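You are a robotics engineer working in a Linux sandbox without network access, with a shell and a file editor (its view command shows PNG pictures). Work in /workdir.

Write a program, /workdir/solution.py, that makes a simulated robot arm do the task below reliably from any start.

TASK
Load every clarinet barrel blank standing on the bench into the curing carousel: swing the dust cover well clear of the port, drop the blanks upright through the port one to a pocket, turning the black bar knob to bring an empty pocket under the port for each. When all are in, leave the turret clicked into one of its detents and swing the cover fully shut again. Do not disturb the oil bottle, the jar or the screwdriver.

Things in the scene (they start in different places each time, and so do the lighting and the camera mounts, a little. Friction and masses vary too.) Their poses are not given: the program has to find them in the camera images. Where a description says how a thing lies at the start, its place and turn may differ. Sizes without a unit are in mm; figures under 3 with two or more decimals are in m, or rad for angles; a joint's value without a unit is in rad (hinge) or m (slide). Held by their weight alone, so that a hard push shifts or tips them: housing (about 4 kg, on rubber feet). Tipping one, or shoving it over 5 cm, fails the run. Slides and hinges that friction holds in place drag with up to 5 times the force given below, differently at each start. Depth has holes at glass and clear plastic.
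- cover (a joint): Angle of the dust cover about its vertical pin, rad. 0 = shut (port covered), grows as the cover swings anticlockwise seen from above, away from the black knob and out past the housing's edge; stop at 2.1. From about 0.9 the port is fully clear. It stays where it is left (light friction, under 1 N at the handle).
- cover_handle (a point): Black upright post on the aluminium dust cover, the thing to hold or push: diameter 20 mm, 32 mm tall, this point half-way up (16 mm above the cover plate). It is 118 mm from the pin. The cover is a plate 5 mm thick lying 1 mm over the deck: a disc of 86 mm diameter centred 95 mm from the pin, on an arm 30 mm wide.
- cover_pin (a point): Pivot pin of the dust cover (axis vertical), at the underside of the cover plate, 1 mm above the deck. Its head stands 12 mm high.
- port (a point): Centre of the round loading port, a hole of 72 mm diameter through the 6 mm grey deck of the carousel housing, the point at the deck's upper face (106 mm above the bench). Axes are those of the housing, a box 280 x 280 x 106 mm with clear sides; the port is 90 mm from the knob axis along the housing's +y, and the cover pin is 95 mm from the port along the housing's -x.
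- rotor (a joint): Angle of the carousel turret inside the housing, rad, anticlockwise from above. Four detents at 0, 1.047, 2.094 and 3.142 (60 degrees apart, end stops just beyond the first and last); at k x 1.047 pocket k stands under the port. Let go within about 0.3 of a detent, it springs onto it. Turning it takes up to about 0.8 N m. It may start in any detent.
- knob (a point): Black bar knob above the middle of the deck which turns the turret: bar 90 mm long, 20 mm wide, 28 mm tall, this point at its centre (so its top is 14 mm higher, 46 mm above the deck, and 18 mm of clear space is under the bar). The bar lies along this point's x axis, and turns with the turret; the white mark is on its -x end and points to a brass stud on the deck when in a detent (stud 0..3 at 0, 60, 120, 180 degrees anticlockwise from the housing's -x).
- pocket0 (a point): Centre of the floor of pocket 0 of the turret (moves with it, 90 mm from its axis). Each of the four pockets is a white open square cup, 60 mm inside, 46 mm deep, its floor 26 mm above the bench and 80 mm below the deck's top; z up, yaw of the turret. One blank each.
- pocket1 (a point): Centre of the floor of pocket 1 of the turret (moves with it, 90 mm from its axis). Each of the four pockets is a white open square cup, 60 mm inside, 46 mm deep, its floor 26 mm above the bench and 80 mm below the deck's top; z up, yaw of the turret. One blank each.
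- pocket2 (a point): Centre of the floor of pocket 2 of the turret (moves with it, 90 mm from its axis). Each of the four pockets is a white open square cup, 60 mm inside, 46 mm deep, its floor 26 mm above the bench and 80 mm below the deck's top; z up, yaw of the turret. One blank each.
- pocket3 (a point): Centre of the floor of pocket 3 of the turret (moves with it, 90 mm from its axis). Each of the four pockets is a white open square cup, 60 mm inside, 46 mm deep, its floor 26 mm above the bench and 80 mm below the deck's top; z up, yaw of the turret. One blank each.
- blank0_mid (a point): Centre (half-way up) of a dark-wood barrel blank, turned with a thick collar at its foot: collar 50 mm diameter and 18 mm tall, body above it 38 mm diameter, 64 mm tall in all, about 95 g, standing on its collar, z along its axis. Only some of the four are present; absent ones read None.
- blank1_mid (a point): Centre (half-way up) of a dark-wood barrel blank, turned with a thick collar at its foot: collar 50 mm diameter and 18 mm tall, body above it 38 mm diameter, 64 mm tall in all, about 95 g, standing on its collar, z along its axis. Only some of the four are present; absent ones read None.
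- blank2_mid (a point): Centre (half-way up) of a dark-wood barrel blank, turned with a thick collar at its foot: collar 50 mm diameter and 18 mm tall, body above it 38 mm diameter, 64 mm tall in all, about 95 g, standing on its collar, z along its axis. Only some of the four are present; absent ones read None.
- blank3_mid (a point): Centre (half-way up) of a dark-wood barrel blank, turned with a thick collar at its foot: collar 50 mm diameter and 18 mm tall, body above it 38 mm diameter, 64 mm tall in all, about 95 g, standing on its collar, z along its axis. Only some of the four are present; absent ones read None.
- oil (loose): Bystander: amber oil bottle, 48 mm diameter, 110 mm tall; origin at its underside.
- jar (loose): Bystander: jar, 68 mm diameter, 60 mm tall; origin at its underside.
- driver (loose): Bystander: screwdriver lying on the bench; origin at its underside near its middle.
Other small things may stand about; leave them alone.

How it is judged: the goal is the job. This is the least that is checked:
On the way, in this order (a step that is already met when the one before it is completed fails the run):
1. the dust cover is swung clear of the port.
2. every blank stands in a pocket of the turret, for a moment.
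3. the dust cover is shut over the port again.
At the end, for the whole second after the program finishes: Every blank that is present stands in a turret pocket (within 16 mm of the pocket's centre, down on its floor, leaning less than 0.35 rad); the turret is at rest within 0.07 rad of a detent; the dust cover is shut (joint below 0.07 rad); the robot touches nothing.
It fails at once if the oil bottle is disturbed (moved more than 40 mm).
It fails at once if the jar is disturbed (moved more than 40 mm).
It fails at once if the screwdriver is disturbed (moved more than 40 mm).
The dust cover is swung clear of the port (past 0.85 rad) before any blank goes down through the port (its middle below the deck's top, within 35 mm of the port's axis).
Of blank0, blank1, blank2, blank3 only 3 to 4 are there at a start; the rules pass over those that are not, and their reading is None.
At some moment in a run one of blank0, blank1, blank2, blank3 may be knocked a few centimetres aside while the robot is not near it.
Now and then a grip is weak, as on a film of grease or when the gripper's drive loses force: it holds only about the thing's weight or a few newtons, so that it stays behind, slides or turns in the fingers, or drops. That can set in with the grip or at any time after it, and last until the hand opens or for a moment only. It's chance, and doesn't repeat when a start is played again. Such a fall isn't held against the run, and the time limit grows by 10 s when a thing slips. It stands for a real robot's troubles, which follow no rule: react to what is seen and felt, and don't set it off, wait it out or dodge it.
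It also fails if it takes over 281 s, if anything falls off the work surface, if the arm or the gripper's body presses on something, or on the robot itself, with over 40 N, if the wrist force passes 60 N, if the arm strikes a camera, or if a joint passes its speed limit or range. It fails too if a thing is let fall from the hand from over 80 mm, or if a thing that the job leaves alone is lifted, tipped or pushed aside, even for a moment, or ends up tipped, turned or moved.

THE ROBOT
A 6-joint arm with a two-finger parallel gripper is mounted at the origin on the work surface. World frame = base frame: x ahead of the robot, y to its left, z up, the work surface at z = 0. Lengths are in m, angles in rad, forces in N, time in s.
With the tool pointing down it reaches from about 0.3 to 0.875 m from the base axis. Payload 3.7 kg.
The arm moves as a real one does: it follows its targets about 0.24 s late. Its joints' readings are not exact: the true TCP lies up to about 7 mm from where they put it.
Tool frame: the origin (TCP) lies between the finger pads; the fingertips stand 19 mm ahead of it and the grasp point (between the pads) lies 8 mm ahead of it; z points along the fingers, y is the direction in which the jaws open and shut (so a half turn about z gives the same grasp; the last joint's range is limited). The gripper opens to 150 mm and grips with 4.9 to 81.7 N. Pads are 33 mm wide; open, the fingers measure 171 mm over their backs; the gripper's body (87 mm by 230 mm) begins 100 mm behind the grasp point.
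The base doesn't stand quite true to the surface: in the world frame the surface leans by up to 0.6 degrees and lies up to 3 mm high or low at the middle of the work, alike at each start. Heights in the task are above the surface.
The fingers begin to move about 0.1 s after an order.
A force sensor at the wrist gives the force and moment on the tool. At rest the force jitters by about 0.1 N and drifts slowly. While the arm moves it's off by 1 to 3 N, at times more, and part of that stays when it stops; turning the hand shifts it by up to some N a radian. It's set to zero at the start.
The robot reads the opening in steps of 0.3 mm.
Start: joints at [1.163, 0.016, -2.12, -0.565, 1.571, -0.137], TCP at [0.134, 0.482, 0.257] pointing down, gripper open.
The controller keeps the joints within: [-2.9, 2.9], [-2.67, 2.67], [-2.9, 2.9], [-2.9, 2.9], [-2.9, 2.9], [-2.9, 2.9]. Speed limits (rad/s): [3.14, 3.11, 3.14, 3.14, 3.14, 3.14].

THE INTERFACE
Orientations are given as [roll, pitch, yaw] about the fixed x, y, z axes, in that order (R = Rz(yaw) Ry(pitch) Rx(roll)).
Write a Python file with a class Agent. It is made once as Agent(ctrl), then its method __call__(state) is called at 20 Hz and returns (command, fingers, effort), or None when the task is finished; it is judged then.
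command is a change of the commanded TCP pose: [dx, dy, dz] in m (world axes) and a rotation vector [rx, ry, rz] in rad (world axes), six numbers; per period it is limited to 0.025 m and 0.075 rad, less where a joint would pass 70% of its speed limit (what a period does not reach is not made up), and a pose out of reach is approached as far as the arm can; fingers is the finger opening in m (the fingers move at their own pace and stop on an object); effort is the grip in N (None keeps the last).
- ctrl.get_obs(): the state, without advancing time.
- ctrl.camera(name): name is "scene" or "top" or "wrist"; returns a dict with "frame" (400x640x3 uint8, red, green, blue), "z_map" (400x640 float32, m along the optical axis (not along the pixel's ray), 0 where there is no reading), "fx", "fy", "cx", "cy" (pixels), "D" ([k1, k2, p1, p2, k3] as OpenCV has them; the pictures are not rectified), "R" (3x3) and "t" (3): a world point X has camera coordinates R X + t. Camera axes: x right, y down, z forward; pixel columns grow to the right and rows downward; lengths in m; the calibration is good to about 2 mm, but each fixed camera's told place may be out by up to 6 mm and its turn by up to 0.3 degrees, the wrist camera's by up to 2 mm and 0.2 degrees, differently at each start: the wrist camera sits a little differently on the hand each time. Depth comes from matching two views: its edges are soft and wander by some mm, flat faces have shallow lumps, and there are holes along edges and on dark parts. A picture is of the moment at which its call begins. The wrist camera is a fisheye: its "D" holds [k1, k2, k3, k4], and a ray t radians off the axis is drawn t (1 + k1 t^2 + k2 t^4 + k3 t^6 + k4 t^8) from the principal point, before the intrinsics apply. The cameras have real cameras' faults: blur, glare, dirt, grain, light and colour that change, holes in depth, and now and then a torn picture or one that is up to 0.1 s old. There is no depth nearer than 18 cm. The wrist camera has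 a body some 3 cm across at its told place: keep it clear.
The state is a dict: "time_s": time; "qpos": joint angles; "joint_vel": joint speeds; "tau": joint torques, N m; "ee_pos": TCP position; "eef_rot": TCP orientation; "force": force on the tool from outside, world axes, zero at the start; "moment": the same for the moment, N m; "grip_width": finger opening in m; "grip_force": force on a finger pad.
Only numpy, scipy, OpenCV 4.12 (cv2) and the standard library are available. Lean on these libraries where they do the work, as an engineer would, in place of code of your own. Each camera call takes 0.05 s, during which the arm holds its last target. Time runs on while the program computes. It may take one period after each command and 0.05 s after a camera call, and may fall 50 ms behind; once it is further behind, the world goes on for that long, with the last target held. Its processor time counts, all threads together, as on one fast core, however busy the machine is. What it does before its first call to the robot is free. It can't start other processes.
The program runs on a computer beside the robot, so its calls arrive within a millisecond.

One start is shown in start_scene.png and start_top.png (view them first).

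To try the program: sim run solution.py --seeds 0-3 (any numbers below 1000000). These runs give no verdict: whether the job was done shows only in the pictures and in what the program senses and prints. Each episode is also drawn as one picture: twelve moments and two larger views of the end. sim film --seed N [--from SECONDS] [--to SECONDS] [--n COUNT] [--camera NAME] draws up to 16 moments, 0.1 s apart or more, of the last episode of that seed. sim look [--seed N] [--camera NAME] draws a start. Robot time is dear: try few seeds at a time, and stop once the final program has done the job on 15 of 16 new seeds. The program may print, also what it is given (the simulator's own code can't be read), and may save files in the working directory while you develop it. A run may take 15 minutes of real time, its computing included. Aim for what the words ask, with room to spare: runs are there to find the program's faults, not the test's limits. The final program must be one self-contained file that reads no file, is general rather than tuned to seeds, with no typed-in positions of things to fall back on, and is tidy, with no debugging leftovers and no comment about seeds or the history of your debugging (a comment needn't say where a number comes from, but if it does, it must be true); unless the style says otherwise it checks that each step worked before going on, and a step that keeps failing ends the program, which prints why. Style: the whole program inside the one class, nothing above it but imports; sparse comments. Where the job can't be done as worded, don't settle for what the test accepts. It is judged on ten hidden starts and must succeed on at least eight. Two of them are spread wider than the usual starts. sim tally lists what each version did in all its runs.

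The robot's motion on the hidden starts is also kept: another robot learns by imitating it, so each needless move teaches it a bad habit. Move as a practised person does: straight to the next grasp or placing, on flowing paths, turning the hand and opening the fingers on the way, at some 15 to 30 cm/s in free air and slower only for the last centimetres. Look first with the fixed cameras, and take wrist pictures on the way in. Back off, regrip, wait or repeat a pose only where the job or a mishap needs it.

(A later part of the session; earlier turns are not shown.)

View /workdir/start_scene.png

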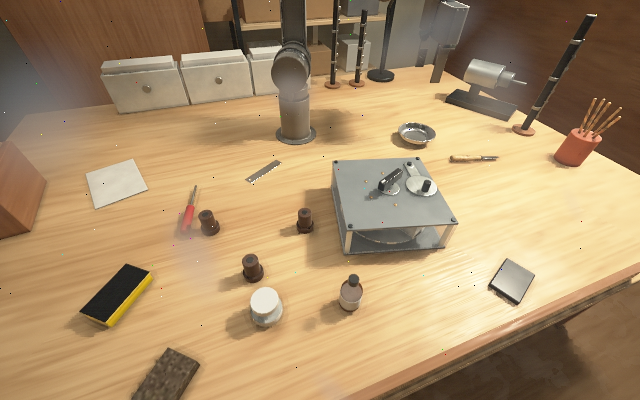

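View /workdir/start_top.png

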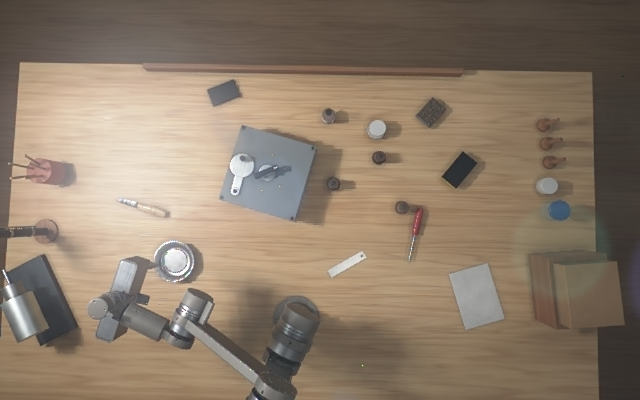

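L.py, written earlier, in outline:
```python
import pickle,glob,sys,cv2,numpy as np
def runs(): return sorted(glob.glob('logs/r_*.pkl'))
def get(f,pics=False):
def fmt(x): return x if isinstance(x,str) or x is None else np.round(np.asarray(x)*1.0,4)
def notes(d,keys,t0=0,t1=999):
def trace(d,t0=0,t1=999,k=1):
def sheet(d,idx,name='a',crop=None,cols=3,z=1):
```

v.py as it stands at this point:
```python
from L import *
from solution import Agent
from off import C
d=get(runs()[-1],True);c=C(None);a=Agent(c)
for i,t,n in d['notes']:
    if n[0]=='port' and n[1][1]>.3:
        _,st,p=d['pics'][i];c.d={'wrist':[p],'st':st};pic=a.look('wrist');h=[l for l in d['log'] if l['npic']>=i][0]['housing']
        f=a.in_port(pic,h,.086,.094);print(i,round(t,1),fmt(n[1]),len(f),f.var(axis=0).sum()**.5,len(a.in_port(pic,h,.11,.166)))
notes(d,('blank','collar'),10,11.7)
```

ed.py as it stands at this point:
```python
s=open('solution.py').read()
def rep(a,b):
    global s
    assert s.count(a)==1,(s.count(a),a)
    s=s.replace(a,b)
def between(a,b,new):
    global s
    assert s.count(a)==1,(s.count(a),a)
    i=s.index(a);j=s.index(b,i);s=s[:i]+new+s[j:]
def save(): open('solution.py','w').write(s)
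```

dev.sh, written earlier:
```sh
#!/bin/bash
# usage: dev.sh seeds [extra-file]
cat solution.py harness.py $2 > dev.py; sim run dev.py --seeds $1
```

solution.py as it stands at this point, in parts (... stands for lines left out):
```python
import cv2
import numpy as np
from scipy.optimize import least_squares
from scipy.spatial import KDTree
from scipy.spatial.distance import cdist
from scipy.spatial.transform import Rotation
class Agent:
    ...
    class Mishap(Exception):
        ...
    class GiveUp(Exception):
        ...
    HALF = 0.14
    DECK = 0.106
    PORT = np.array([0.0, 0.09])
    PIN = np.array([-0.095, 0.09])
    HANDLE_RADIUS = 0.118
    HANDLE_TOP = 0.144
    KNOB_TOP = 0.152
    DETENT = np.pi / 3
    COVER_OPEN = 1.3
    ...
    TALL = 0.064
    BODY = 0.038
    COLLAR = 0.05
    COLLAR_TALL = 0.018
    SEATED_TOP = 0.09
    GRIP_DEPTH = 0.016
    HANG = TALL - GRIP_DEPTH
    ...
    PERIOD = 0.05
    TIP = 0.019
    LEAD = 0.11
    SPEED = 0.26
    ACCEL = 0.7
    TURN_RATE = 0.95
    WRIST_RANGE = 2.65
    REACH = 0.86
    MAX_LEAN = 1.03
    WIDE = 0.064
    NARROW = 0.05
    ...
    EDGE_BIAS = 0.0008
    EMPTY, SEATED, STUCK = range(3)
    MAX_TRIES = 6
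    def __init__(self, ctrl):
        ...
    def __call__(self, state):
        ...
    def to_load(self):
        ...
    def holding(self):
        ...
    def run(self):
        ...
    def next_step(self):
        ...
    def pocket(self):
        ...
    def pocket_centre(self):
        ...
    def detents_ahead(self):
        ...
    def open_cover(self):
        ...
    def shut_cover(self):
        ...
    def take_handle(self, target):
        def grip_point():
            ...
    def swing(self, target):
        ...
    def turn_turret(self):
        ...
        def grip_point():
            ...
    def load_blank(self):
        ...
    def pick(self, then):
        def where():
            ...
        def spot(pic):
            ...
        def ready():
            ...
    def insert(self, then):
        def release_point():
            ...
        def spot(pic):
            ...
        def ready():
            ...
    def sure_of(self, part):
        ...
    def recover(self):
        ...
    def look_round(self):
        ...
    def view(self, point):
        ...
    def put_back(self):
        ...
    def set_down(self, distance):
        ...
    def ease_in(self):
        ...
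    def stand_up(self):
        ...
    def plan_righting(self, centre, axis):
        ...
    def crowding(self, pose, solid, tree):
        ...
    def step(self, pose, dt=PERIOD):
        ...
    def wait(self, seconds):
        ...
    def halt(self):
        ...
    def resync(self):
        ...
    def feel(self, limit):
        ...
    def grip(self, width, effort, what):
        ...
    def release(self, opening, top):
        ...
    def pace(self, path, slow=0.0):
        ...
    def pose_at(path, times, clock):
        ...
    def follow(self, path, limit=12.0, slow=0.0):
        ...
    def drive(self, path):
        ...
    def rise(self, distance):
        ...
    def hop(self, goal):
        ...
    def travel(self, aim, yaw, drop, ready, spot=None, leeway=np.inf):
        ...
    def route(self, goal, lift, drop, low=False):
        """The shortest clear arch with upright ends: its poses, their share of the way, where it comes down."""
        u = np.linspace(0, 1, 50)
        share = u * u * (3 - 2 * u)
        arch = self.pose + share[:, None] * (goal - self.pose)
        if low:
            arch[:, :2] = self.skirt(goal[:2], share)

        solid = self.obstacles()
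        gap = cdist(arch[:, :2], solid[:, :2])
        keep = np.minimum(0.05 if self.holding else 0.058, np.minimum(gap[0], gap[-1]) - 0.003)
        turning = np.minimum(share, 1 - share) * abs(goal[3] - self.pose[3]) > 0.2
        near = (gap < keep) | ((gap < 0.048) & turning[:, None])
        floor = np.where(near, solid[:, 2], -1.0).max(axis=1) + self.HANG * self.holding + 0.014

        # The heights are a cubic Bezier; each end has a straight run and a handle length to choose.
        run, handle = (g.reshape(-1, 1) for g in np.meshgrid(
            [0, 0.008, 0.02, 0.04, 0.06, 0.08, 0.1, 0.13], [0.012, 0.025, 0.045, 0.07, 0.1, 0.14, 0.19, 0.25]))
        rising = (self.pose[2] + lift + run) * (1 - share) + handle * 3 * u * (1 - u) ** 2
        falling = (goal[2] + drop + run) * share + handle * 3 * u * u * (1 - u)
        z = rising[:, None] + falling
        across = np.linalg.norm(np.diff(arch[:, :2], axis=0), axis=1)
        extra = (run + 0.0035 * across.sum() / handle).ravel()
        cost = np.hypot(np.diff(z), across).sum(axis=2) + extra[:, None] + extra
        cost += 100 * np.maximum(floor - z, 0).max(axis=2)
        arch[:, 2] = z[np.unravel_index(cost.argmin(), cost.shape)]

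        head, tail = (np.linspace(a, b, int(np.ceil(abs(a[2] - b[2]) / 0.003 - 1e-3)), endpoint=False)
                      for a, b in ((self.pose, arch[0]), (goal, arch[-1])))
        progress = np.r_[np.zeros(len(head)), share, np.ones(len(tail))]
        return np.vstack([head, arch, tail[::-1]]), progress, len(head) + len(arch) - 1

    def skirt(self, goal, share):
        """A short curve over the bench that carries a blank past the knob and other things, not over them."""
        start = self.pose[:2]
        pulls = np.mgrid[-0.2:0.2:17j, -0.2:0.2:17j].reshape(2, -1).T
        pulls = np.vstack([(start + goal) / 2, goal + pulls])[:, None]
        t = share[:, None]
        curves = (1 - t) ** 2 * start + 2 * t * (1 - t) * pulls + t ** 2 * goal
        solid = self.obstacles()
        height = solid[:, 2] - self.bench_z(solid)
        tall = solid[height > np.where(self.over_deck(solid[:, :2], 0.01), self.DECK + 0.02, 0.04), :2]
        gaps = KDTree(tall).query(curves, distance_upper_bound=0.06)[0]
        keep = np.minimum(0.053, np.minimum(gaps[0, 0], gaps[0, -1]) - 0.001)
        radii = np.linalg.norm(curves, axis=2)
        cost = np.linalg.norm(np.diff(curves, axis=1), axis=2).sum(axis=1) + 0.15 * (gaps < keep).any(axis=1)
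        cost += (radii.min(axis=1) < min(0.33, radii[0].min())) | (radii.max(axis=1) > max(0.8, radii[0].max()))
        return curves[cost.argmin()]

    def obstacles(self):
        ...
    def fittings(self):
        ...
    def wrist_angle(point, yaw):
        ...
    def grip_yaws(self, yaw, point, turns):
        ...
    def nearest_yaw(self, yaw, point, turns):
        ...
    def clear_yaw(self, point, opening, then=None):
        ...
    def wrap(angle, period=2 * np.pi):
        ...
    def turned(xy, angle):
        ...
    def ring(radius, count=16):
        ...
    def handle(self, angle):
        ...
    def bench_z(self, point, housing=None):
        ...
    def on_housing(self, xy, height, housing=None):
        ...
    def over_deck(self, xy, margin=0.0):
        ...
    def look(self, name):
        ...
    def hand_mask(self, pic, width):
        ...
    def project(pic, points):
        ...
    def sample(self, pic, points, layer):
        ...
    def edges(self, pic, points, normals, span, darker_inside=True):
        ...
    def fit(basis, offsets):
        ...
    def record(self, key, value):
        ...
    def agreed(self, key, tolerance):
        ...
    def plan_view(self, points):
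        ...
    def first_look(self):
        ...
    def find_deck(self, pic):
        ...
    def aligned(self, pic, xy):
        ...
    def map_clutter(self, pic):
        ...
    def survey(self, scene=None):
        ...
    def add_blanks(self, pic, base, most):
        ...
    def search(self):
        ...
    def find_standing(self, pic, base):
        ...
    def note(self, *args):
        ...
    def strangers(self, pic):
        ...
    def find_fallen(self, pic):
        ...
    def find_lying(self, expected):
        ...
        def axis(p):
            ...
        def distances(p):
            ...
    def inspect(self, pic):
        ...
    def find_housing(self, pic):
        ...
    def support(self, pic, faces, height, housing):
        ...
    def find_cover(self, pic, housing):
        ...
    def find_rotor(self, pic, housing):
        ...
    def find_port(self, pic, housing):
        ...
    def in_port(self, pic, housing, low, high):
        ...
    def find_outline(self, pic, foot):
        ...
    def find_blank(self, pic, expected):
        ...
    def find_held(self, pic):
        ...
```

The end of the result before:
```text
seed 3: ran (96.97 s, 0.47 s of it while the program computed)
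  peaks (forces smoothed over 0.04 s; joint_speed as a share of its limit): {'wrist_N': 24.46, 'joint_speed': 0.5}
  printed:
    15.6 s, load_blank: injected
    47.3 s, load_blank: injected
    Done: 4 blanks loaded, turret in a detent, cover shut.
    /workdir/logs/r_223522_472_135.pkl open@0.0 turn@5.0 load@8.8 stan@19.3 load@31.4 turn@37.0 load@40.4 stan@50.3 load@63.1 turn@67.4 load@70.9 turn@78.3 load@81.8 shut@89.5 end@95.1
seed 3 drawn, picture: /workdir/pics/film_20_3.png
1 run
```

```bash
cd /workdir; sim film --seed 3 --from 48 --to 66 --n 16; cat > v.py <<'E'
from L import *
d=get(runs()[-1],True)
notes(d,('lying','fallen'))
T=np.array([p[1]['time_s'] for p in d['pics']]);W=[i for i,p in enumerate(d['pics']) if p[0]=='wrist']
sheet(d,[min(W,key=lambda i:abs(T[i]-t)) for t in(37.4,67.8,78.7,89.9,51.8,95)],crop=(100,300,200,460),z=2.4)
plot(d)
im=np.ones((700,1000,3),np.uint8)*255
px=lambda p:(np.c_[500-p[:,1]*1000-100,900-p[:,0]*1000]).astype(np.int32)
L=d['log'];P=np.array([l['st']['ee_pos'] for l in L])
for i in range(len(L)-1):
    if L[i]['st']['time_s']>63 or 31<L[i]['st']['time_s']<41: cv2.polylines(im,[px(P[i:i+2])],False,(0,0,255) if L[i]['hold'] else (200,0,0),1,16)
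h=L[-1]['housing'];from solution import Agent
cv2.polylines(im,[px(h[:2]+Agent.turned(np.array([[1,1],[1,-1],[-1,-1],[-1,1]])*.14,h[2]))],True,0);cv2.polylines(im,[px(h[:2]+Agent.ring(.046))],True,0)
cv2.imwrite('pics/c.png',im)
E
python3 v.py
```

View /workdir/pics/a.png

View /workdir/pics/b.png

View /workdir/pics/c.png

```text
picture: /workdir/pics/part_2_3.png
47 19.3 fallen wrist [ 0.645 -0.18 ] 0.963
58 20.7 lying [ 0.6542 -0.1851  0.0212 -0.427  -0.1389] 0.0004
119 50.3 fallen wrist [0.555 0.09 ] 0.963
129 51.55 lying [ 0.5555  0.0794  0.1273  4.7374 -0.1286] 0.0004
```

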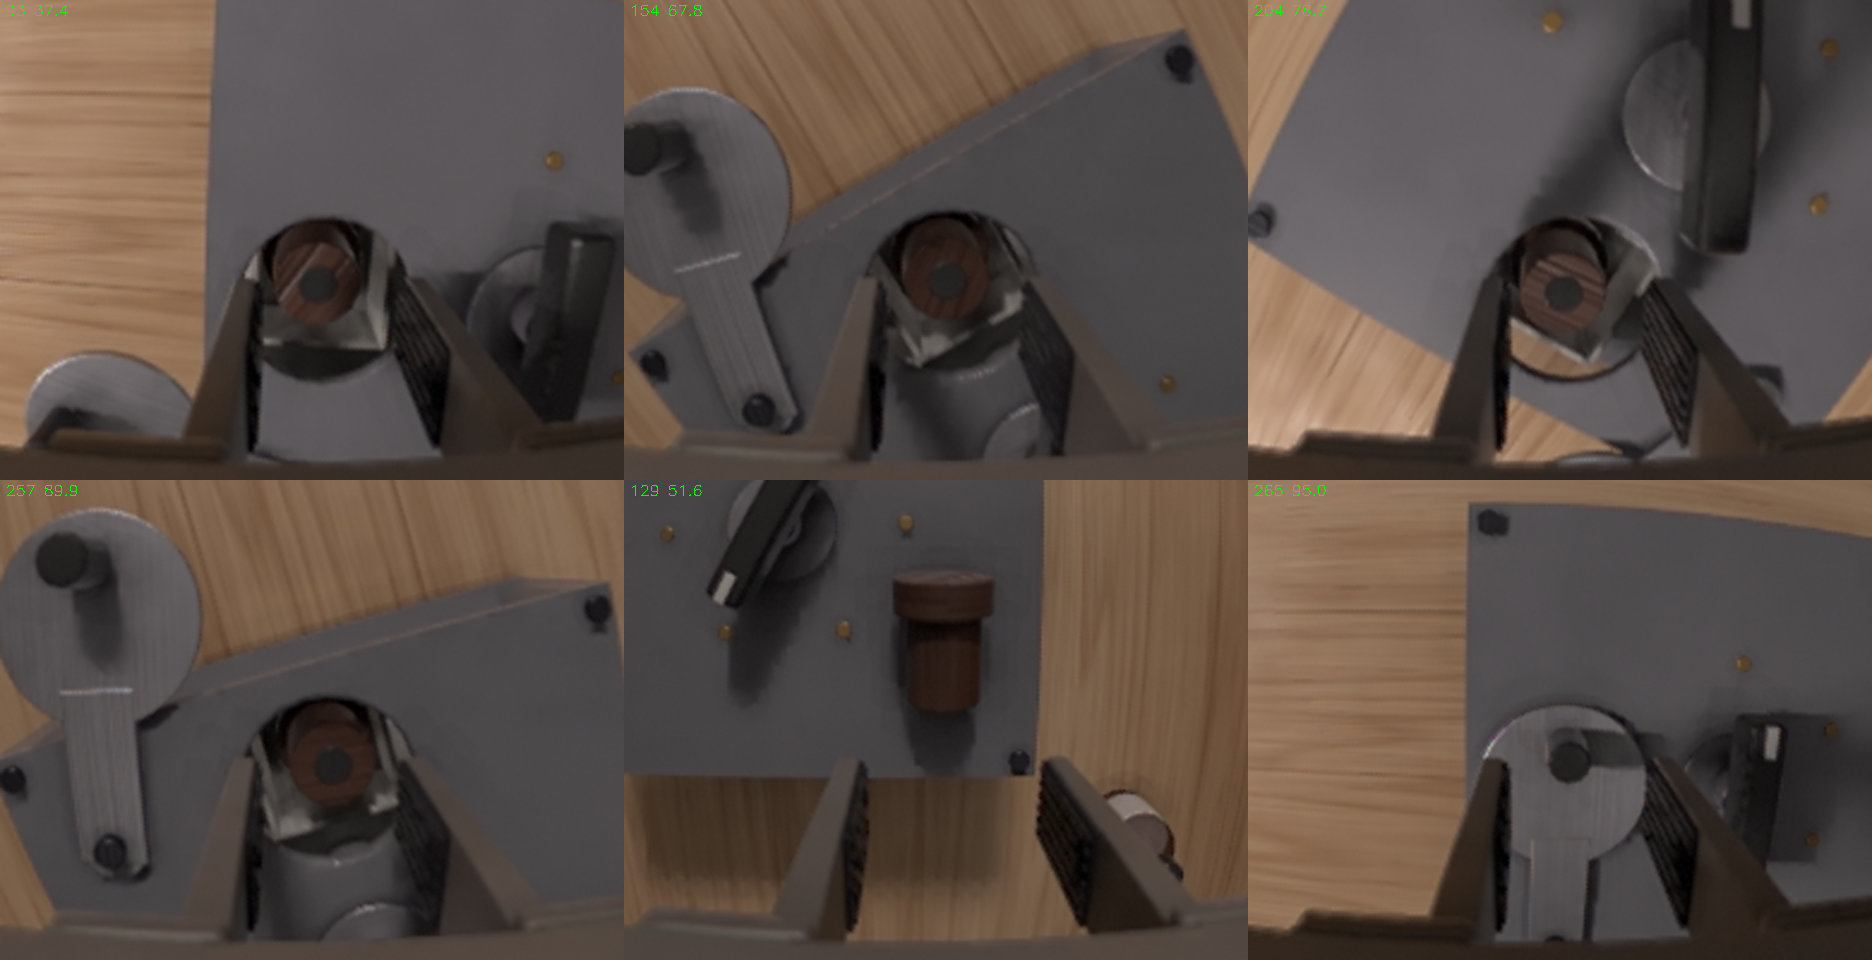

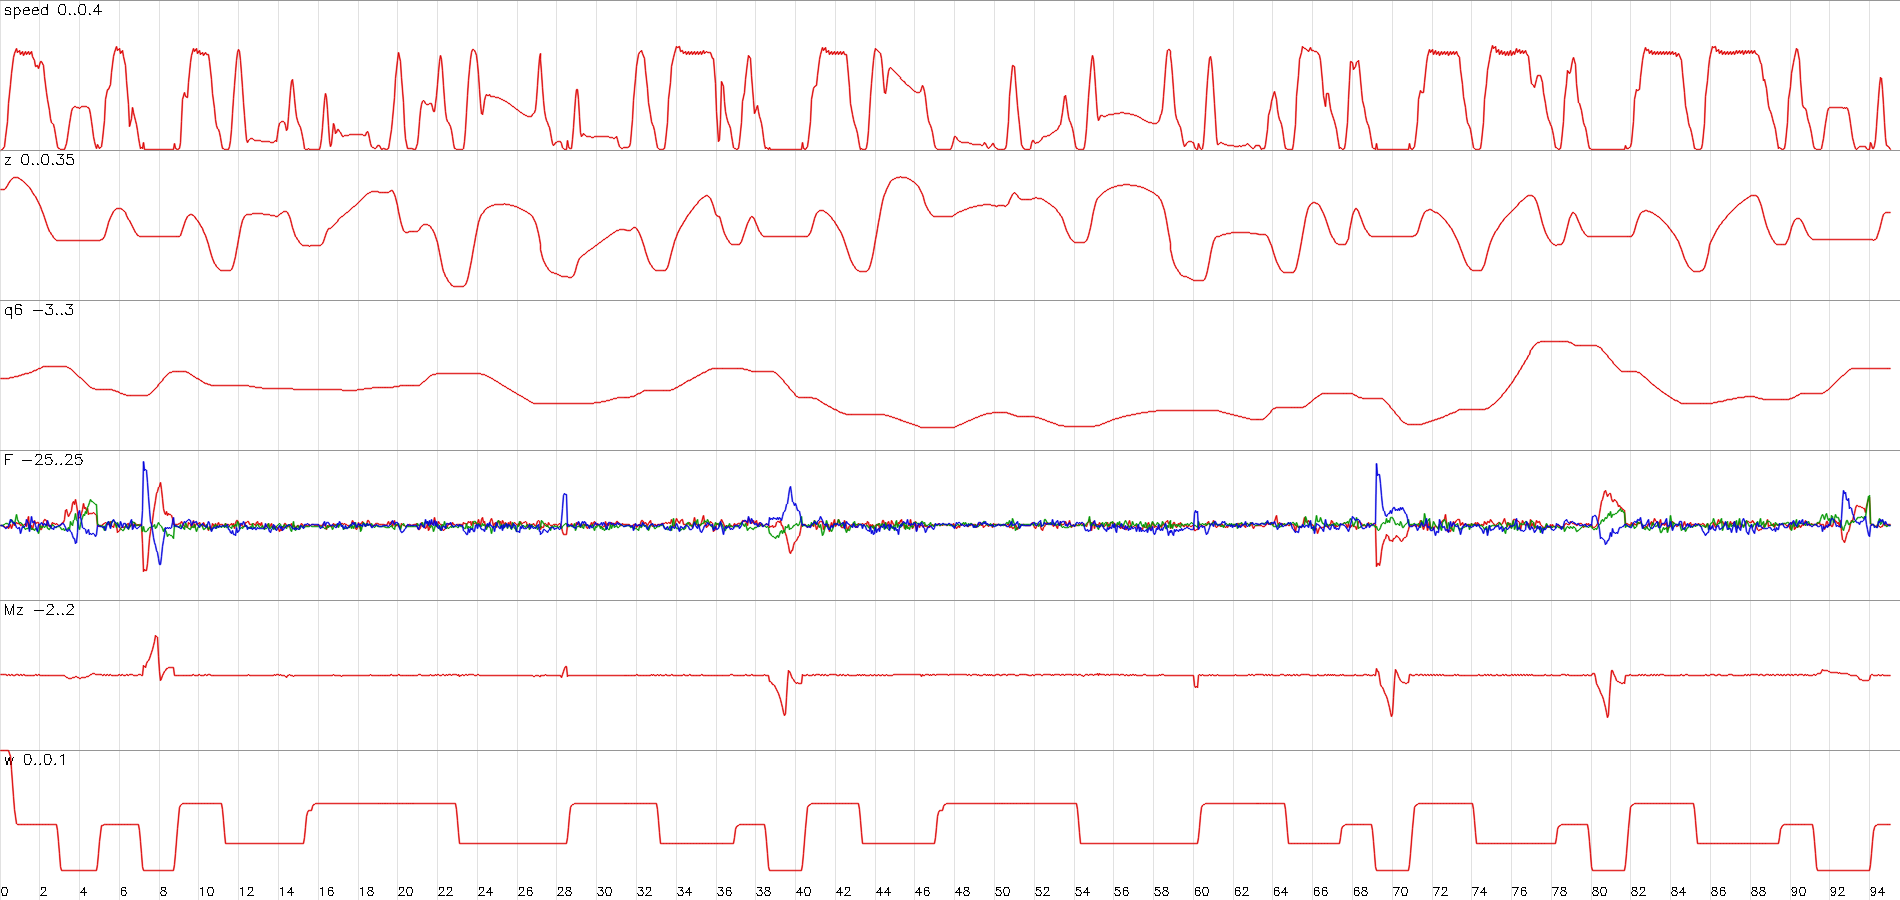

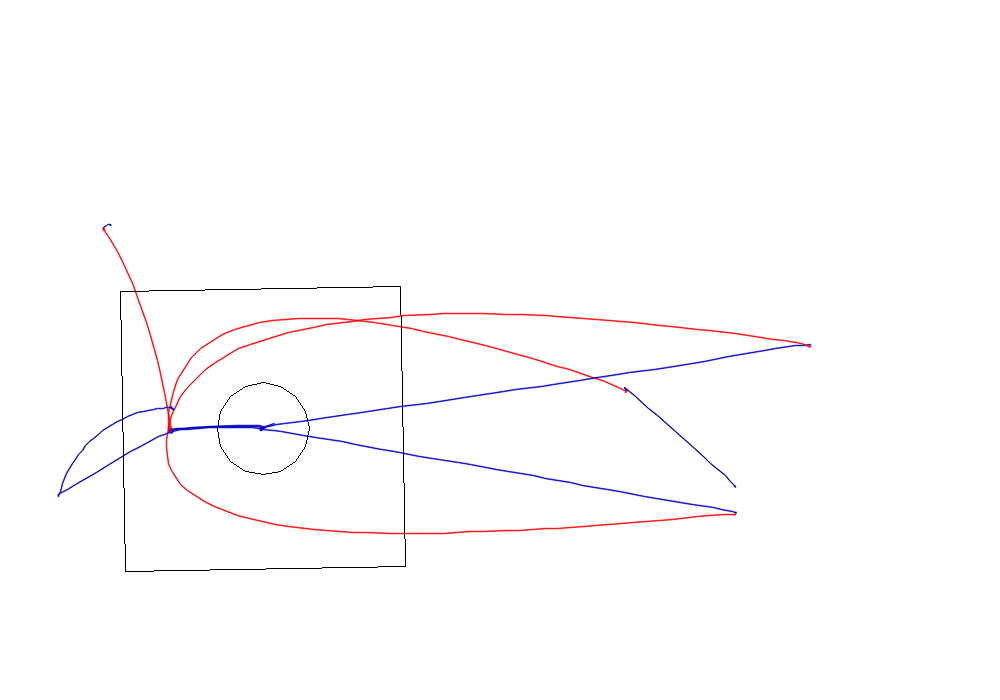

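```bash
cd /workdir; python3 - <<'E'
from ed import *
between("        keep = np.minimum(0.05 if","\n        # The heights are",'''        as_close = np.minimum(gap[0], gap[-1]) - 0.003
        turning = np.minimum(share, 1 - share) * abs(goal[3] - self.pose[3]) > 0.2
        by_fingers = (gap < np.minimum(as_close, 0.058)) | ((gap < 0.048) & turning[:, None])
        by_blank = (gap < np.minimum(as_close, 0.04)) & self.holding
        floor = np.where(by_fingers, solid[:, 2] + self.HANG * by_blank, -1.0).max(axis=1) + 0.014
''')
rep("cost += 100 * np.maximum(floor - z, 0).max(axis=2)","cost += (1.0 if low else 0.3) * z.max(axis=2) + 100 * np.maximum(floor - z, 0).max(axis=2)")
rep("keep = np.minimum(0.053,","keep = np.minimum(0.042,")
save()
E
cat > rep.py <<'E'
from L import *
from solution import Agent
n=int(sys.argv[1]);rows=[];top=[]
for f in runs()[-n:]:
    d=get(f,True);L=d['log'];T=np.array([p[1]['time_s'] for p in d['pics']]);W=[i for i,p in enumerate(d['pics']) if p[0]=='wrist']
    rel=[b['st']['time_s'] for a,b in zip(L,L[1:]) if len(b['full'])>len(a['full'])]
    ims=[d['pics'][min(W,key=lambda i:abs(T[i]-t-.6))][2]['frame'][160:280,280:400,::-1] for t in rel][:4]
    ims+=[ims[0]*0 if ims else np.zeros((120,120,3),np.uint8)]*(4-len(ims))
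    ims.append(d['pics'][-1][2]['frame'][140:300,270:470,::-1][::1,::1]);ims[-1]=cv2.resize(ims[-1],(150,120))
    ims.append(cv2.resize(d['pics'][-3][2]['frame'][100:370,100:550,::-1],(200,120),interpolation=3))
    r=cv2.resize(np.hstack(ims),None,fx=2,fy=2,interpolation=2);r=(255*(r/255.)**.75).astype(np.uint8);cv2.putText(r,f[7:-4],(3,15),0,.5,(0,255,0));rows.append(r)
    t=np.array([l['st']['time_s'] for l in L]);P=np.array([l['pose'] for l in L]);op=np.array([l['op'] for l in L])
    # stalls: target at rest in mid-air
    still=(np.abs(np.diff(P[:,2]))<1e-4)&(np.abs(np.diff(P[:,:2],axis=0)).max(1)<2e-3)&(np.abs(np.diff(P[:,3]))<1e-3)&(np.diff([l['npic'] for l in L])>0)
    held=[(round(1000*x[2][1][0],1),round(1000*x[2][1][1],1)) for x in d['notes'] if x[2][0]=='held' and x[2][1] is not None]
    print(f[7:-4],'rotor0',fmt(d['ev'][1][4]),'end',fmt(d['ev'][-1][3]),fmt(d['ev'][-1][4]),'stalls',t[1:][still].round(1),'q6',np.abs([l['st']['qpos'][5] for l in L]).max().round(2),'held',np.percentile(held,[10,50,90],axis=0).round(1).tolist(),'dH',fmt((d['ev'][-1][5]-d['ev'][1][5])[:3]*1000))
cv2.imwrite('pics/a.png',np.vstack(rows))
E
./dev.sh 4-7; python3 rep.py 4
```

View /workdir/pics/a.png

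```text
seed 4: ran (53.87 s, 0.22 s of it while the program computed)
  peaks (forces smoothed over 0.04 s; joint_speed as a share of its limit): {'wrist_N': 20.62, 'joint_speed': 0.31}
  printed:
    Done: 4 blanks loaded, turret in a detent, cover shut.
    /workdir/logs/r_223835_597_102.pkl open@0.0 turn@5.4 load@9.1 turn@14.8 load@18.1 turn@25.3 load@28.8 turn@35.4 load@39.0 shut@46.5 end@52.2
seed 5: ran (56.65 s, 0.2 s of it while the program computed)
  peaks (forces smoothed over 0.04 s; joint_speed as a share of its limit): {'wrist_N': 20.77, 'joint_speed': 0.46}
  printed:
    37.3 s, load_blank: no clear view of the goal
    Done: 3 blanks loaded, turret in a detent, cover shut.
    /workdir/logs/r_223842_514_168.pkl open@0.0 turn@5.0 load@8.4 turn@15.1 load@18.6 turn@25.8 load@29.2 load@43.9 shut@49.4 end@55.0
seed 6: ran (42.58 s, 0.23 s of it while the program computed)
  peaks (forces smoothed over 0.04 s; joint_speed as a share of its limit): {'wrist_N': 18.01, 'joint_speed': 0.49}
  printed:
    Done: 3 blanks loaded, turret in a detent, cover shut.
    /workdir/logs/r_223784_578_73.pkl open@0.0 turn@5.5 load@8.6 turn@14.2 load@17.8 turn@24.6 load@28.1 shut@35.3 end@41.0
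seed 7: ran (42.08 s, 0.12 s of it while the program computed)
  peaks (forces smoothed over 0.04 s; joint_speed as a share of its limit): {'wrist_N': 14.93, 'joint_speed': 0.49}
  printed:
    Done: 3 blanks loaded, turret in a detent, cover shut.
    /workdir/logs/r_223786_580_73.pkl open@0.0 turn@5.5 load@8.5 turn@15.2 load@18.6 turn@24.4 load@27.9 shut@34.9 end@40.5
seed 4 drawn, picture: /workdir/pics/film_24_4.png
seed 5 drawn, picture: /workdir/pics/film_24_5.png
seed 6 drawn, picture: /workdir/pics/film_24_6.png
seed 7 drawn, picture: /workdir/pics/film_24_7.png
4 run
223784_578_73 rotor0 1.9327 end 0.0075 -0.0031 stalls [40.6 40.8 40.8] q6 2.39 held [[-0.9, -1.2], [-0.3, -0.7], [0.8, -0.5]] dH [ 0.9494 -0.2219  0.8468]
223786_580_73 rotor0 0.8764 end 0.0062 3.1298 stalls [40.2 40.3 40.4] q6 2.55 held [[-0.9, -0.3], [-0.4, 0.0], [0.6, 0.2]] dH [-0.4181  0.1484  4.4328]
223835_597_102 rotor0 2.9359 end -0.0038 -0.0017 stalls [36.3 51.9 52.  52.1] q6 2.16 held [[-0.9, -1.0], [-0.3, -0.1], [0.4, 0.3]] dH [ 0.3336 -0.9263  2.3562]
223842_514_168 rotor0 2.2919 end -0.0043 -0.0016 stalls [35.8 36.  36.2 36.3 36.4 36.6 36.8 36.9 37.  37.2 43.6 43.7 43.8 54.7 54.8 54.9] q6 2.59 held [[-0.7, -1.1], [-0.3, -0.9], [-0.1, -0.2]] dH [1.9332 0.7851 1.62  ]
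```

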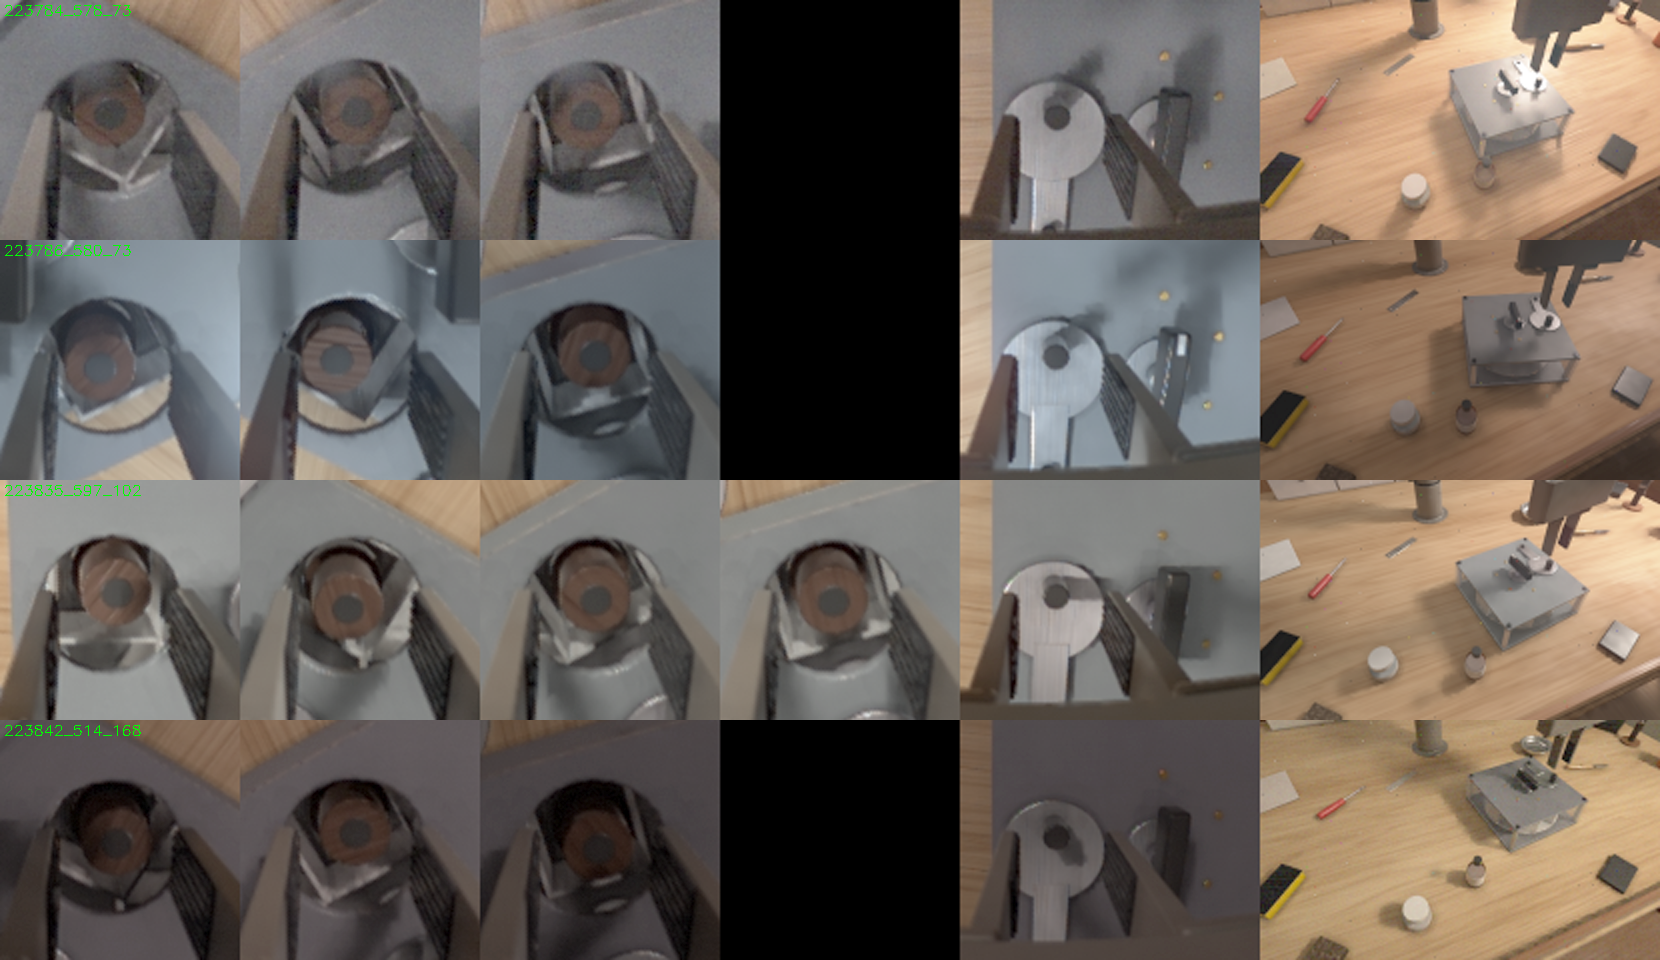

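```bash
cd /workdir; cat > v.py <<'E'
from L import *
d=get(runs()[-1],True)
notes(d,('housing','bar'),29,36.5)
T=np.array([p[1]['time_s'] for p in d['pics']]);W=[i for i,p in enumerate(d['pics']) if p[0]=='wrist']
sheet(d,[min(W,key=lambda i:abs(T[i]-t)) for t in(29.4,29.8,34.7,35.1,35.5,36.5)])
d=get(runs()[-2]);plot(d);notes(d,('housing','bar','port'),35.4,36.6)
E
python3 v.py
```

View /workdir/pics/a.png

View /workdir/pics/b.png

```text
125 29.35 housing [ 0.5144  0.1774  0.1098 -0.0014 -0.0103 -0.0012] [26. 18.  0. 18.]
125 29.35 bar 0.0173 -0.0 -0.003 16.0
126 29.5 housing [ 0.5144  0.1775  0.1103 -0.0014 -0.0102 -0.0013] [26. 18.  0. 16.]
126 29.5 bar 0.0178 -0.0001 -0.0041 24.0
127 29.65 housing [ 0.5145  0.1775  0.1101 -0.0013 -0.0105 -0.0012] [26. 18.  0. 19.]
127 29.65 bar 0.0155 0.0003 -0.0119 29.0
128 29.8 housing [ 0.5145  0.1775  0.11   -0.0013 -0.0101 -0.0012] [26. 18.  0. 15.]
128 29.8 bar 0.0166 0.0004 -0.0145 32.0
129 29.95 housing [ 0.5142  0.1769  0.1108 -0.0012 -0.0101 -0.0011] [26. 11.  0. 17.]
129 29.95 bar 0.0044 0.0005 -0.017 22.0
130 30.1 housing [ 0.5138  0.1771  0.1103 -0.001  -0.0098 -0.0009] [26.  9.  0.  7.]
130 30.1 bar -0.0086 -0.0013 0.0075 12.0
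131 30.25 housing [ 0.5135  0.1768  0.1106 -0.0008 -0.0098 -0.0005] [25. 16.  0. 15.]
131 30.25 bar 0.0212 -0.0014 -0.0276 14.0
132 30.4 housing [ 0.5137  0.1765  0.1111 -0.0006 -0.0095 -0.0002] [25. 12.  3. 24.]
132 30.4 bar -0.0047 -0.0017 -0.0059 13.0
133 30.55 housing [ 0.5135  0.1765  0.1097 -0.0004 -0.0091 -0.0001] [25. 14. 12.  0.]
133 30.55 bar 0.0013 -0.0024 -0.0056 14.0
134 30.7 housing [ 0.5136  0.1768  0.1108 -0.0002 -0.0088  0.0001] [21. 13. 21.  0.]
134 30.7 bar -0.0091 -0.0032 0.0001 14.0
135 30.85 housing [ 0.5134  0.1763  0.1111  0.0001 -0.0083  0.0003] [21. 13. 22.  0.]
135 30.85 bar 0.0073 -0.0032 -0.0138 14.0
136 31.0 housing [ 0.5133  0.1757  0.1099  0.0003 -0.0079  0.0005] [20.  9. 24.  0.]
136 31.0 bar 0.0182 -0.0036 0.0037 12.0
137 31.15 housing [ 0.5131  0.1749  0.1106  0.0005 -0.0074  0.0005] [17. 13. 21.  0.]
137 31.15 bar -0.0144 -0.0002 -0.078 5.0
153 34.2 housing [ 0.5127  0.1794  0.1129  0.0004 -0.0074  0.0001] [ 0.  9. 24.  0.]
154 34.35 housing [ 0.5128  0.1798  0.1124  0.0002 -0.0077  0.0001] [ 0.  7. 25.  0.]
154 34.35 bar 0.0152 -0.0036 -0.0193 10.0
155 34.5 housing [ 0.5128  0.1802  0.1137  0.     -0.0079 -0.0001] [ 3.  7. 25.  0.]
155 34.5 bar 0.0351 -0.0034 -0.0357 10.0
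156 34.65 housing [ 0.5133  0.1778  0.114  -0.0003 -0.0086 -0.0005] [ 9.  1. 25. 18.]
156 34.65 bar 0.0032 -0.0001 0.0054 10.0
157 34.8 housing [ 0.5133  0.1799  0.1137 -0.0005 -0.0089 -0.0006] [13.  8. 25.  3.]
157 34.8 bar -0.0127 -0.0016 0.0248 11.0
158 34.95 housing [ 0.5133  0.1804  0.1123 -0.0006 -0.0094 -0.0008] [17. 12. 25.  0.]
158 34.95 bar 0.0086 -0.0018 0.0415 13.0
159 35.1 housing [ 0.5135  0.1805  0.1095 -0.0009 -0.0096 -0.0013] [25. 18. 24.  3.]
159 35.1 bar -0.0098 -0.0016 0.0082 18.0
160 35.25 housing [ 0.5135  0.1808  0.1095 -0.001  -0.0101 -0.0016] [26. 20. 22.  2.]
160 35.25 bar 0.0032 -0.0014 0.016 19.0
161 35.4 housing [ 0.5135  0.1807  0.1097 -0.0012 -0.0103 -0.002 ] [26. 18. 20.  4.]
161 35.4 bar -0.001 -0.0012 0.0689 9.0
162 35.55 housing [ 0.5135  0.1807  0.1096 -0.0014 -0.0104 -0.0021] [26. 18. 16.  1.]
162 35.55 bar 0.0468 0.0014 -0.0821 3.0
163 35.7 housing [ 0.5136  0.1808  0.1103 -0.0014 -0.0106 -0.0024] [24. 21. 11.  0.]
164 35.85 housing [ 0.5138  0.1808  0.1123 -0.0016 -0.0106 -0.0027] [19.  0.  9.  0.]
165 36.0 housing [ 0.5134  0.1847  0.1112 -0.0016 -0.0107 -0.0029] [18.  0.  8.  0.]
166 36.15 housing [ 0.5139  0.1808  0.1111 -0.0016 -0.0106 -0.0027] [16.  0.  9.  0.]
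167 36.3 housing [ 0.5133  0.1847  0.1097 -0.0016 -0.0106 -0.0027] [18.  0.  8.  0.]
168 36.45 housing [ 0.5138  0.1808  0.1109 -0.0016 -0.0106 -0.0029] [17.  0.  8.  0.]
156 35.4 housing [ 0.5979  0.1205  0.1272 -0.0018 -0.0114 -0.0017] [17.  0.  2.  0.]
156 35.4 port [0. 1. 0.]
157 35.55 housing [ 0.5978  0.1205  0.1269 -0.0018 -0.0114 -0.002 ] [16.  0.  1.  0.]
157 35.55 port [0. 1. 0.]
158 35.7 housing [ 0.5982  0.1165  0.1283 -0.0017 -0.0114 -0.002 ] [19.  0.  2.  0.]
158 35.7 port [0. 1. 0.]
159 35.85 housing [ 0.5981  0.1165  0.1272 -0.0016 -0.0112 -0.0017] [20.  0.  3.  0.]
159 35.85 port [0. 1. 0.]
160 36.0 housing [ 0.5984  0.1145  0.1294 -0.0013 -0.0113 -0.0019] [22. 15.  6.  0.]
160 36.0 port [0. 1. 0.]
161 36.15 housing [ 0.5986  0.1112  0.1277 -0.0012 -0.0111 -0.0015] [24. 20. 10.  0.]
161 36.15 bar 1.0875 0.0009 -0.0279 3.0
161 36.15 port [0. 1. 0.]
162 36.3 housing [ 0.5984  0.111   0.1296 -0.0012 -0.0106 -0.0008] [22. 21. 12.  2.]
162 36.3 bar 1.0733 0.0005 -0.0176 33.0
162 36.3 port [0. 1. 0.]
163 36.45 housing [ 0.5984  0.1116  0.1314 -0.0012 -0.0109 -0.0013] [22. 22. 12.  3.]
163 36.45 bar 1.0697 0.0002 -0.0149 34.0
163 36.45 port [0. 1. 0.]
164 36.6 housing [ 0.5985  0.1116  0.1315 -0.0012 -0.0107 -0.001 ] [22. 21. 12.  4.]
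164 36.6 bar 1.0682 0.0004 -0.0148 33.0
164 36.6 port [0. 1. 0.]
```

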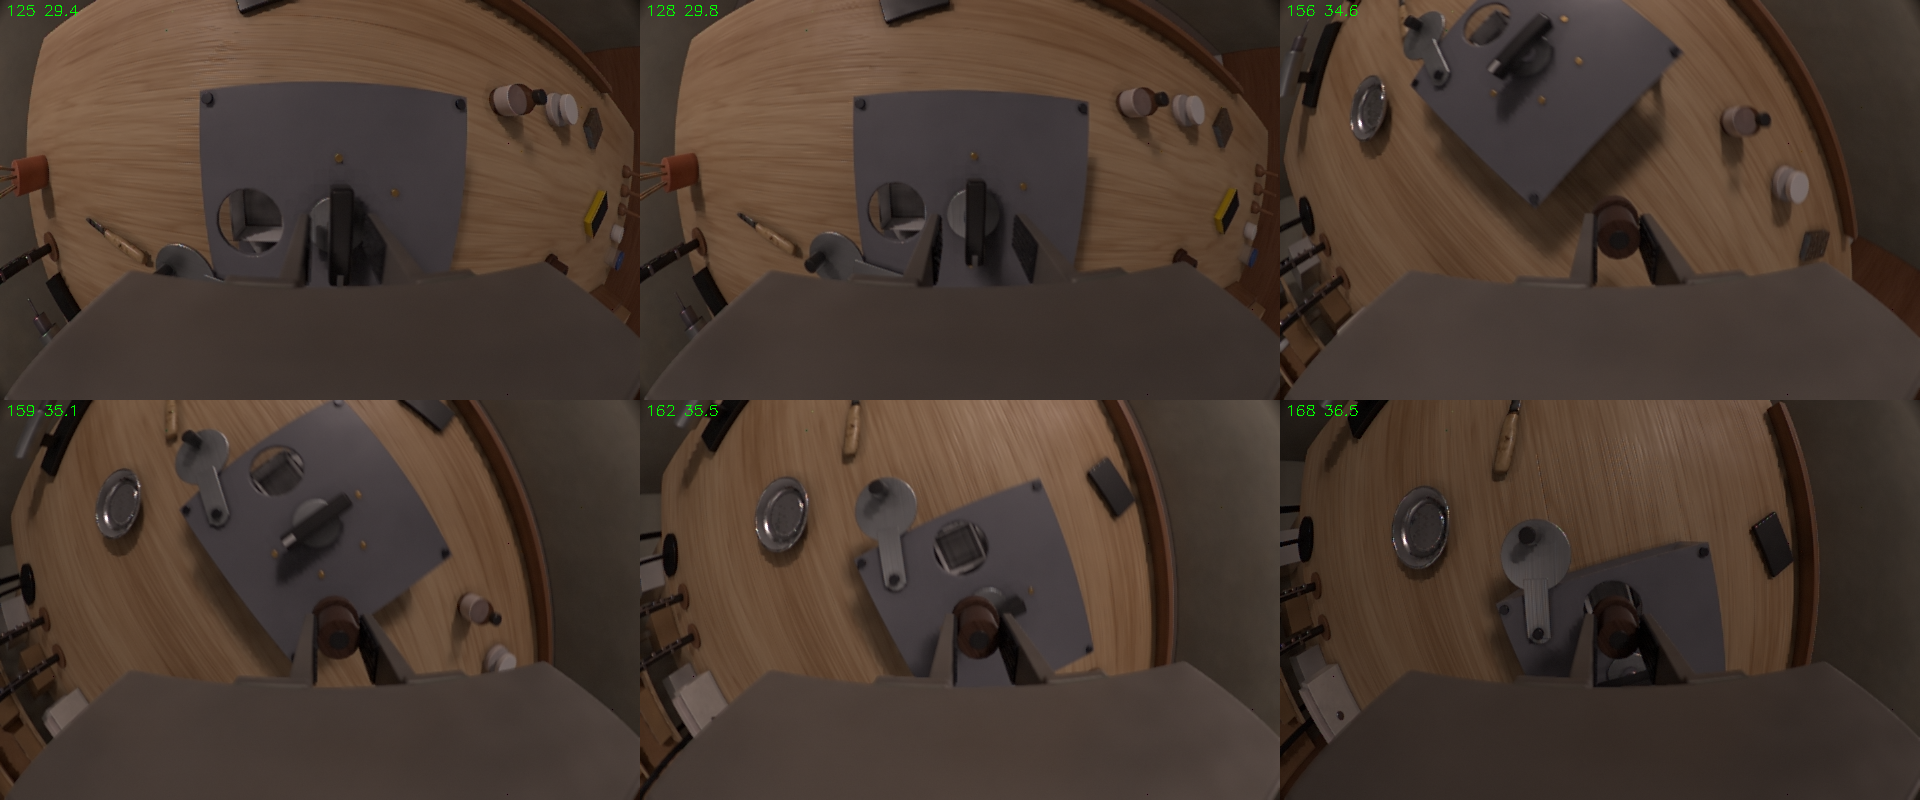

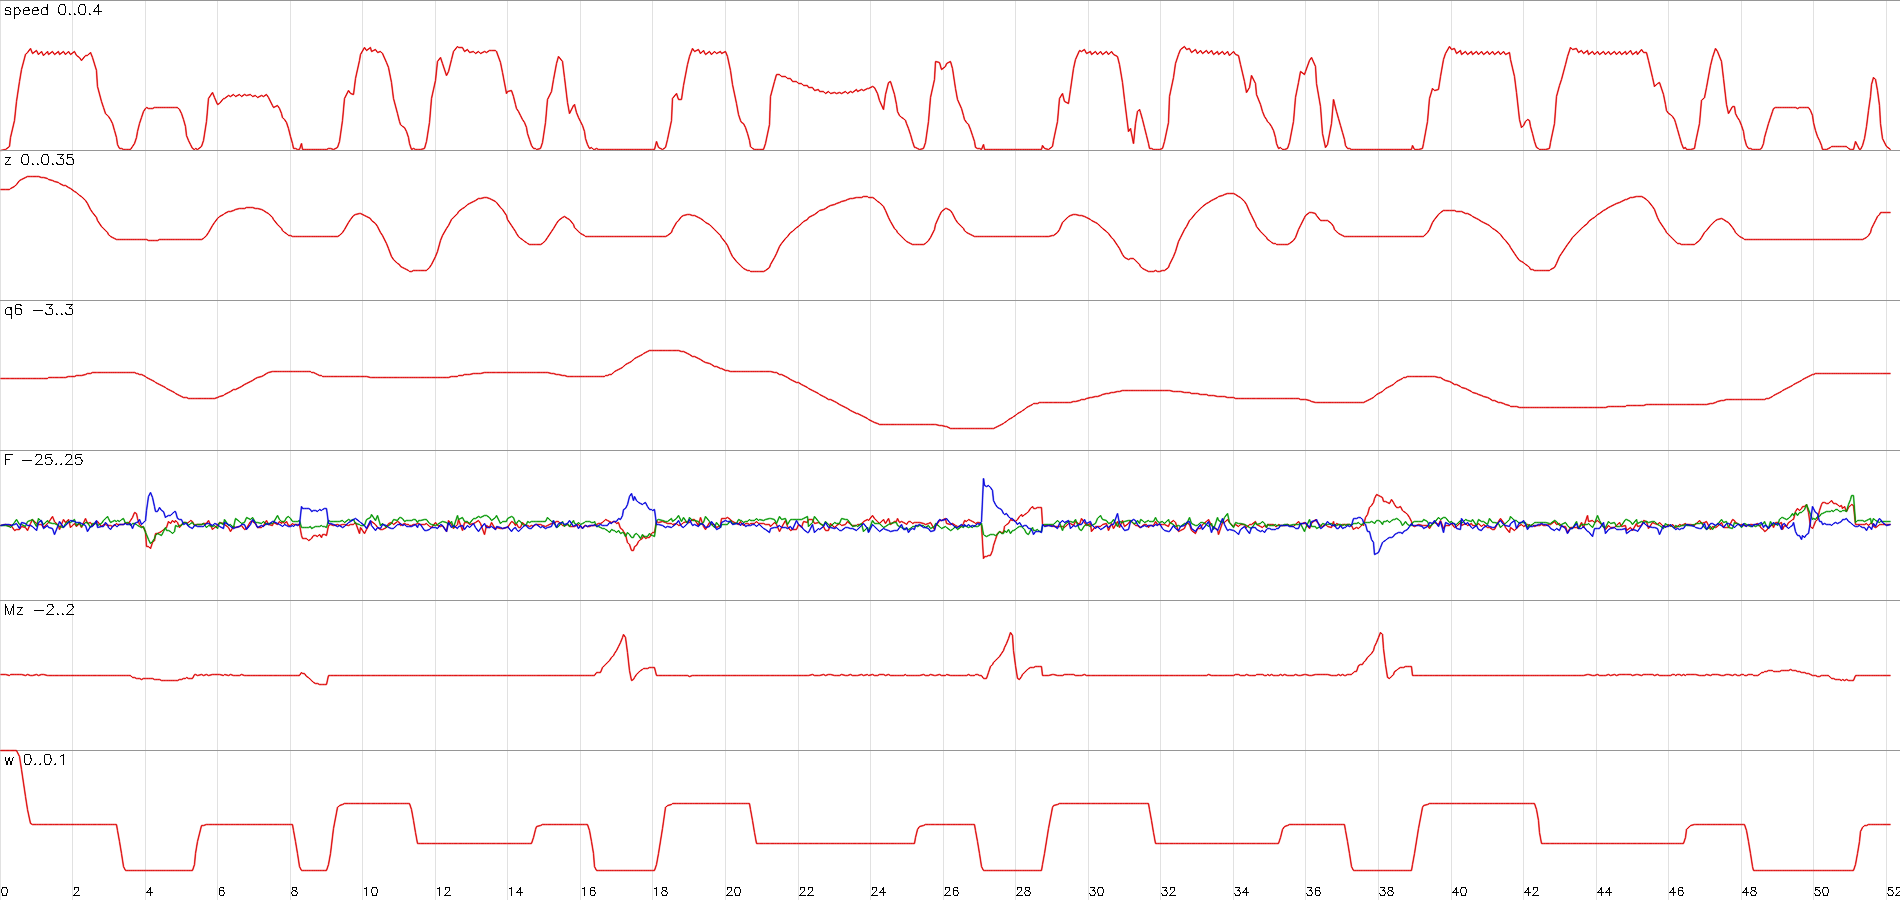

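```bash
cd /workdir; cat > v.py <<'E'
from L import *
from solution import Agent
for f in runs()[-7:]:
    d=get(f,True);L=d['log'];t=np.array([l['st']['time_s'] for l in L]);P=np.array([l['st']['ee_pos'] for l in L]);V=np.gradient(P,t,axis=0)
    A=[];b=[];info=[]
    for i,tt,n in d['notes']:
        if n[0]=='housing' and min(n[2][0]+n[2][2],n[2][1]+n[2][3])>=7:
            st=d['pics'][i][1];y=st['eef_rot'][2];v=V[np.abs(t-st['time_s']).argmin()];p=st['ee_pos']-np.r_[n[1][:2],.2]
            if np.linalg.norm(p[:2])>.16 or abs(st['eef_rot'][1])>.05: continue
            A+=[[1,0,np.cos(y),-np.sin(y),v[0],*p,0,0,0],[0,1,np.sin(y),np.cos(y),v[1],0,0,0,*p]];b+=list(n[1][:2]);info.append((tt,n[2]))
    A=np.array(A);b=np.array(b);w=np.ones(len(b))
    for _ in range(6): x=np.linalg.lstsq(A*w[:,None],b*w,rcond=None)[0];r=b-A@x;w=1/(1+(r/.001)**2)
    r=np.hypot(r[::2],r[1::2])*1000
    print(f[7:-4],'e',(x[2:4]*1000).round(1),'lat ms',round(x[4]*1000,1),'grad',(x[5:]*100).round(1),'res',np.percentile(r,[50,80,90,95]).round(1),len(r))
    if '597' in f:
        notes(d,('housing',),33.6,35.3)
        print([(round(a[0],1),a[1].tolist(),round(q,1)) for a,q in zip(info,r) if q>1.5])
E
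python3 v.py
```

```text
222828_618_194 e [-0.5  1. ] lat ms 3.2 grad [-0.6  0.4 -0.7 -0.8 -0.3  0.9] res [0.5 0.9 1.1 1.4] 94
223146_556_90 e [-0.7 -0.8] lat ms 3.8 grad [-0.4  0.2 -0.3 -0.7 -0.1  0.2] res [0.4 0.9 1.1 1.3] 125
223522_472_135 e [ 1.2 -0.3] lat ms 4.5 grad [-0.1  0.4 -0.1 -1.  -0.2  0.3] res [1.1 1.6 2.3 2.8] 90
223784_578_73 e [ 1.4 -1. ] lat ms 2.2 grad [ 0.1  0.4  0.  -0.3 -0.3  0. ] res [0.4 1.4 1.9 2. ] 58
223786_580_73 e [ 0.6 -0.1] lat ms 2.0 grad [ 0.2  0.5 -0.4 -0.3 -0.2  0.5] res [0.5 0.8 1.  1.2] 79
223835_597_102 e [ 0.7 -0.3] lat ms 2.7 grad [ 1.   0.5 -0.4 -1.4  0.5  0.3] res [0.2 0.4 0.6 0.9] 89
148 33.6 housing [ 0.5979  0.1118  0.1337 -0.0005 -0.0102 -0.0008] [25. 19. 20.  2.]
149 33.75 housing [ 0.5981  0.1119  0.1319 -0.0007 -0.0104 -0.0007] [24. 20. 18.  3.]
150 33.9 housing [ 0.5982  0.1125  0.1313 -0.0009 -0.0109 -0.0007] [24. 20. 15.  1.]
151 34.05 housing [ 0.5984  0.1126  0.1317 -0.001  -0.0113 -0.0013] [24. 20. 12.  0.]
152 34.2 housing [ 0.5983  0.1145  0.1318 -0.0011 -0.0113 -0.0017] [24. 16.  9.  0.]
153 34.35 housing [ 0.5981  0.1165  0.1294 -0.0013 -0.0116 -0.002 ] [24.  0.  6.  0.]
154 34.5 housing [ 0.5983  0.1165  0.1314 -0.0014 -0.0114 -0.0019] [22.  0.  5.  0.]
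155 34.65 housing [ 0.5982  0.1165  0.1307 -0.0015 -0.0114 -0.0019] [20.  0.  3.  0.]
[(34.2, [24, 16, 9, 0], np.float64(1.8)), (36.0, [22, 15, 6, 0], np.float64(3.0))]
223842_514_168 e [ 2.2 -0.6] lat ms 3.5 grad [ 0.5  0.3 -0.1 -0.8  0.1  0.1] res [0.3 1.  1.5 2.4] 68
```

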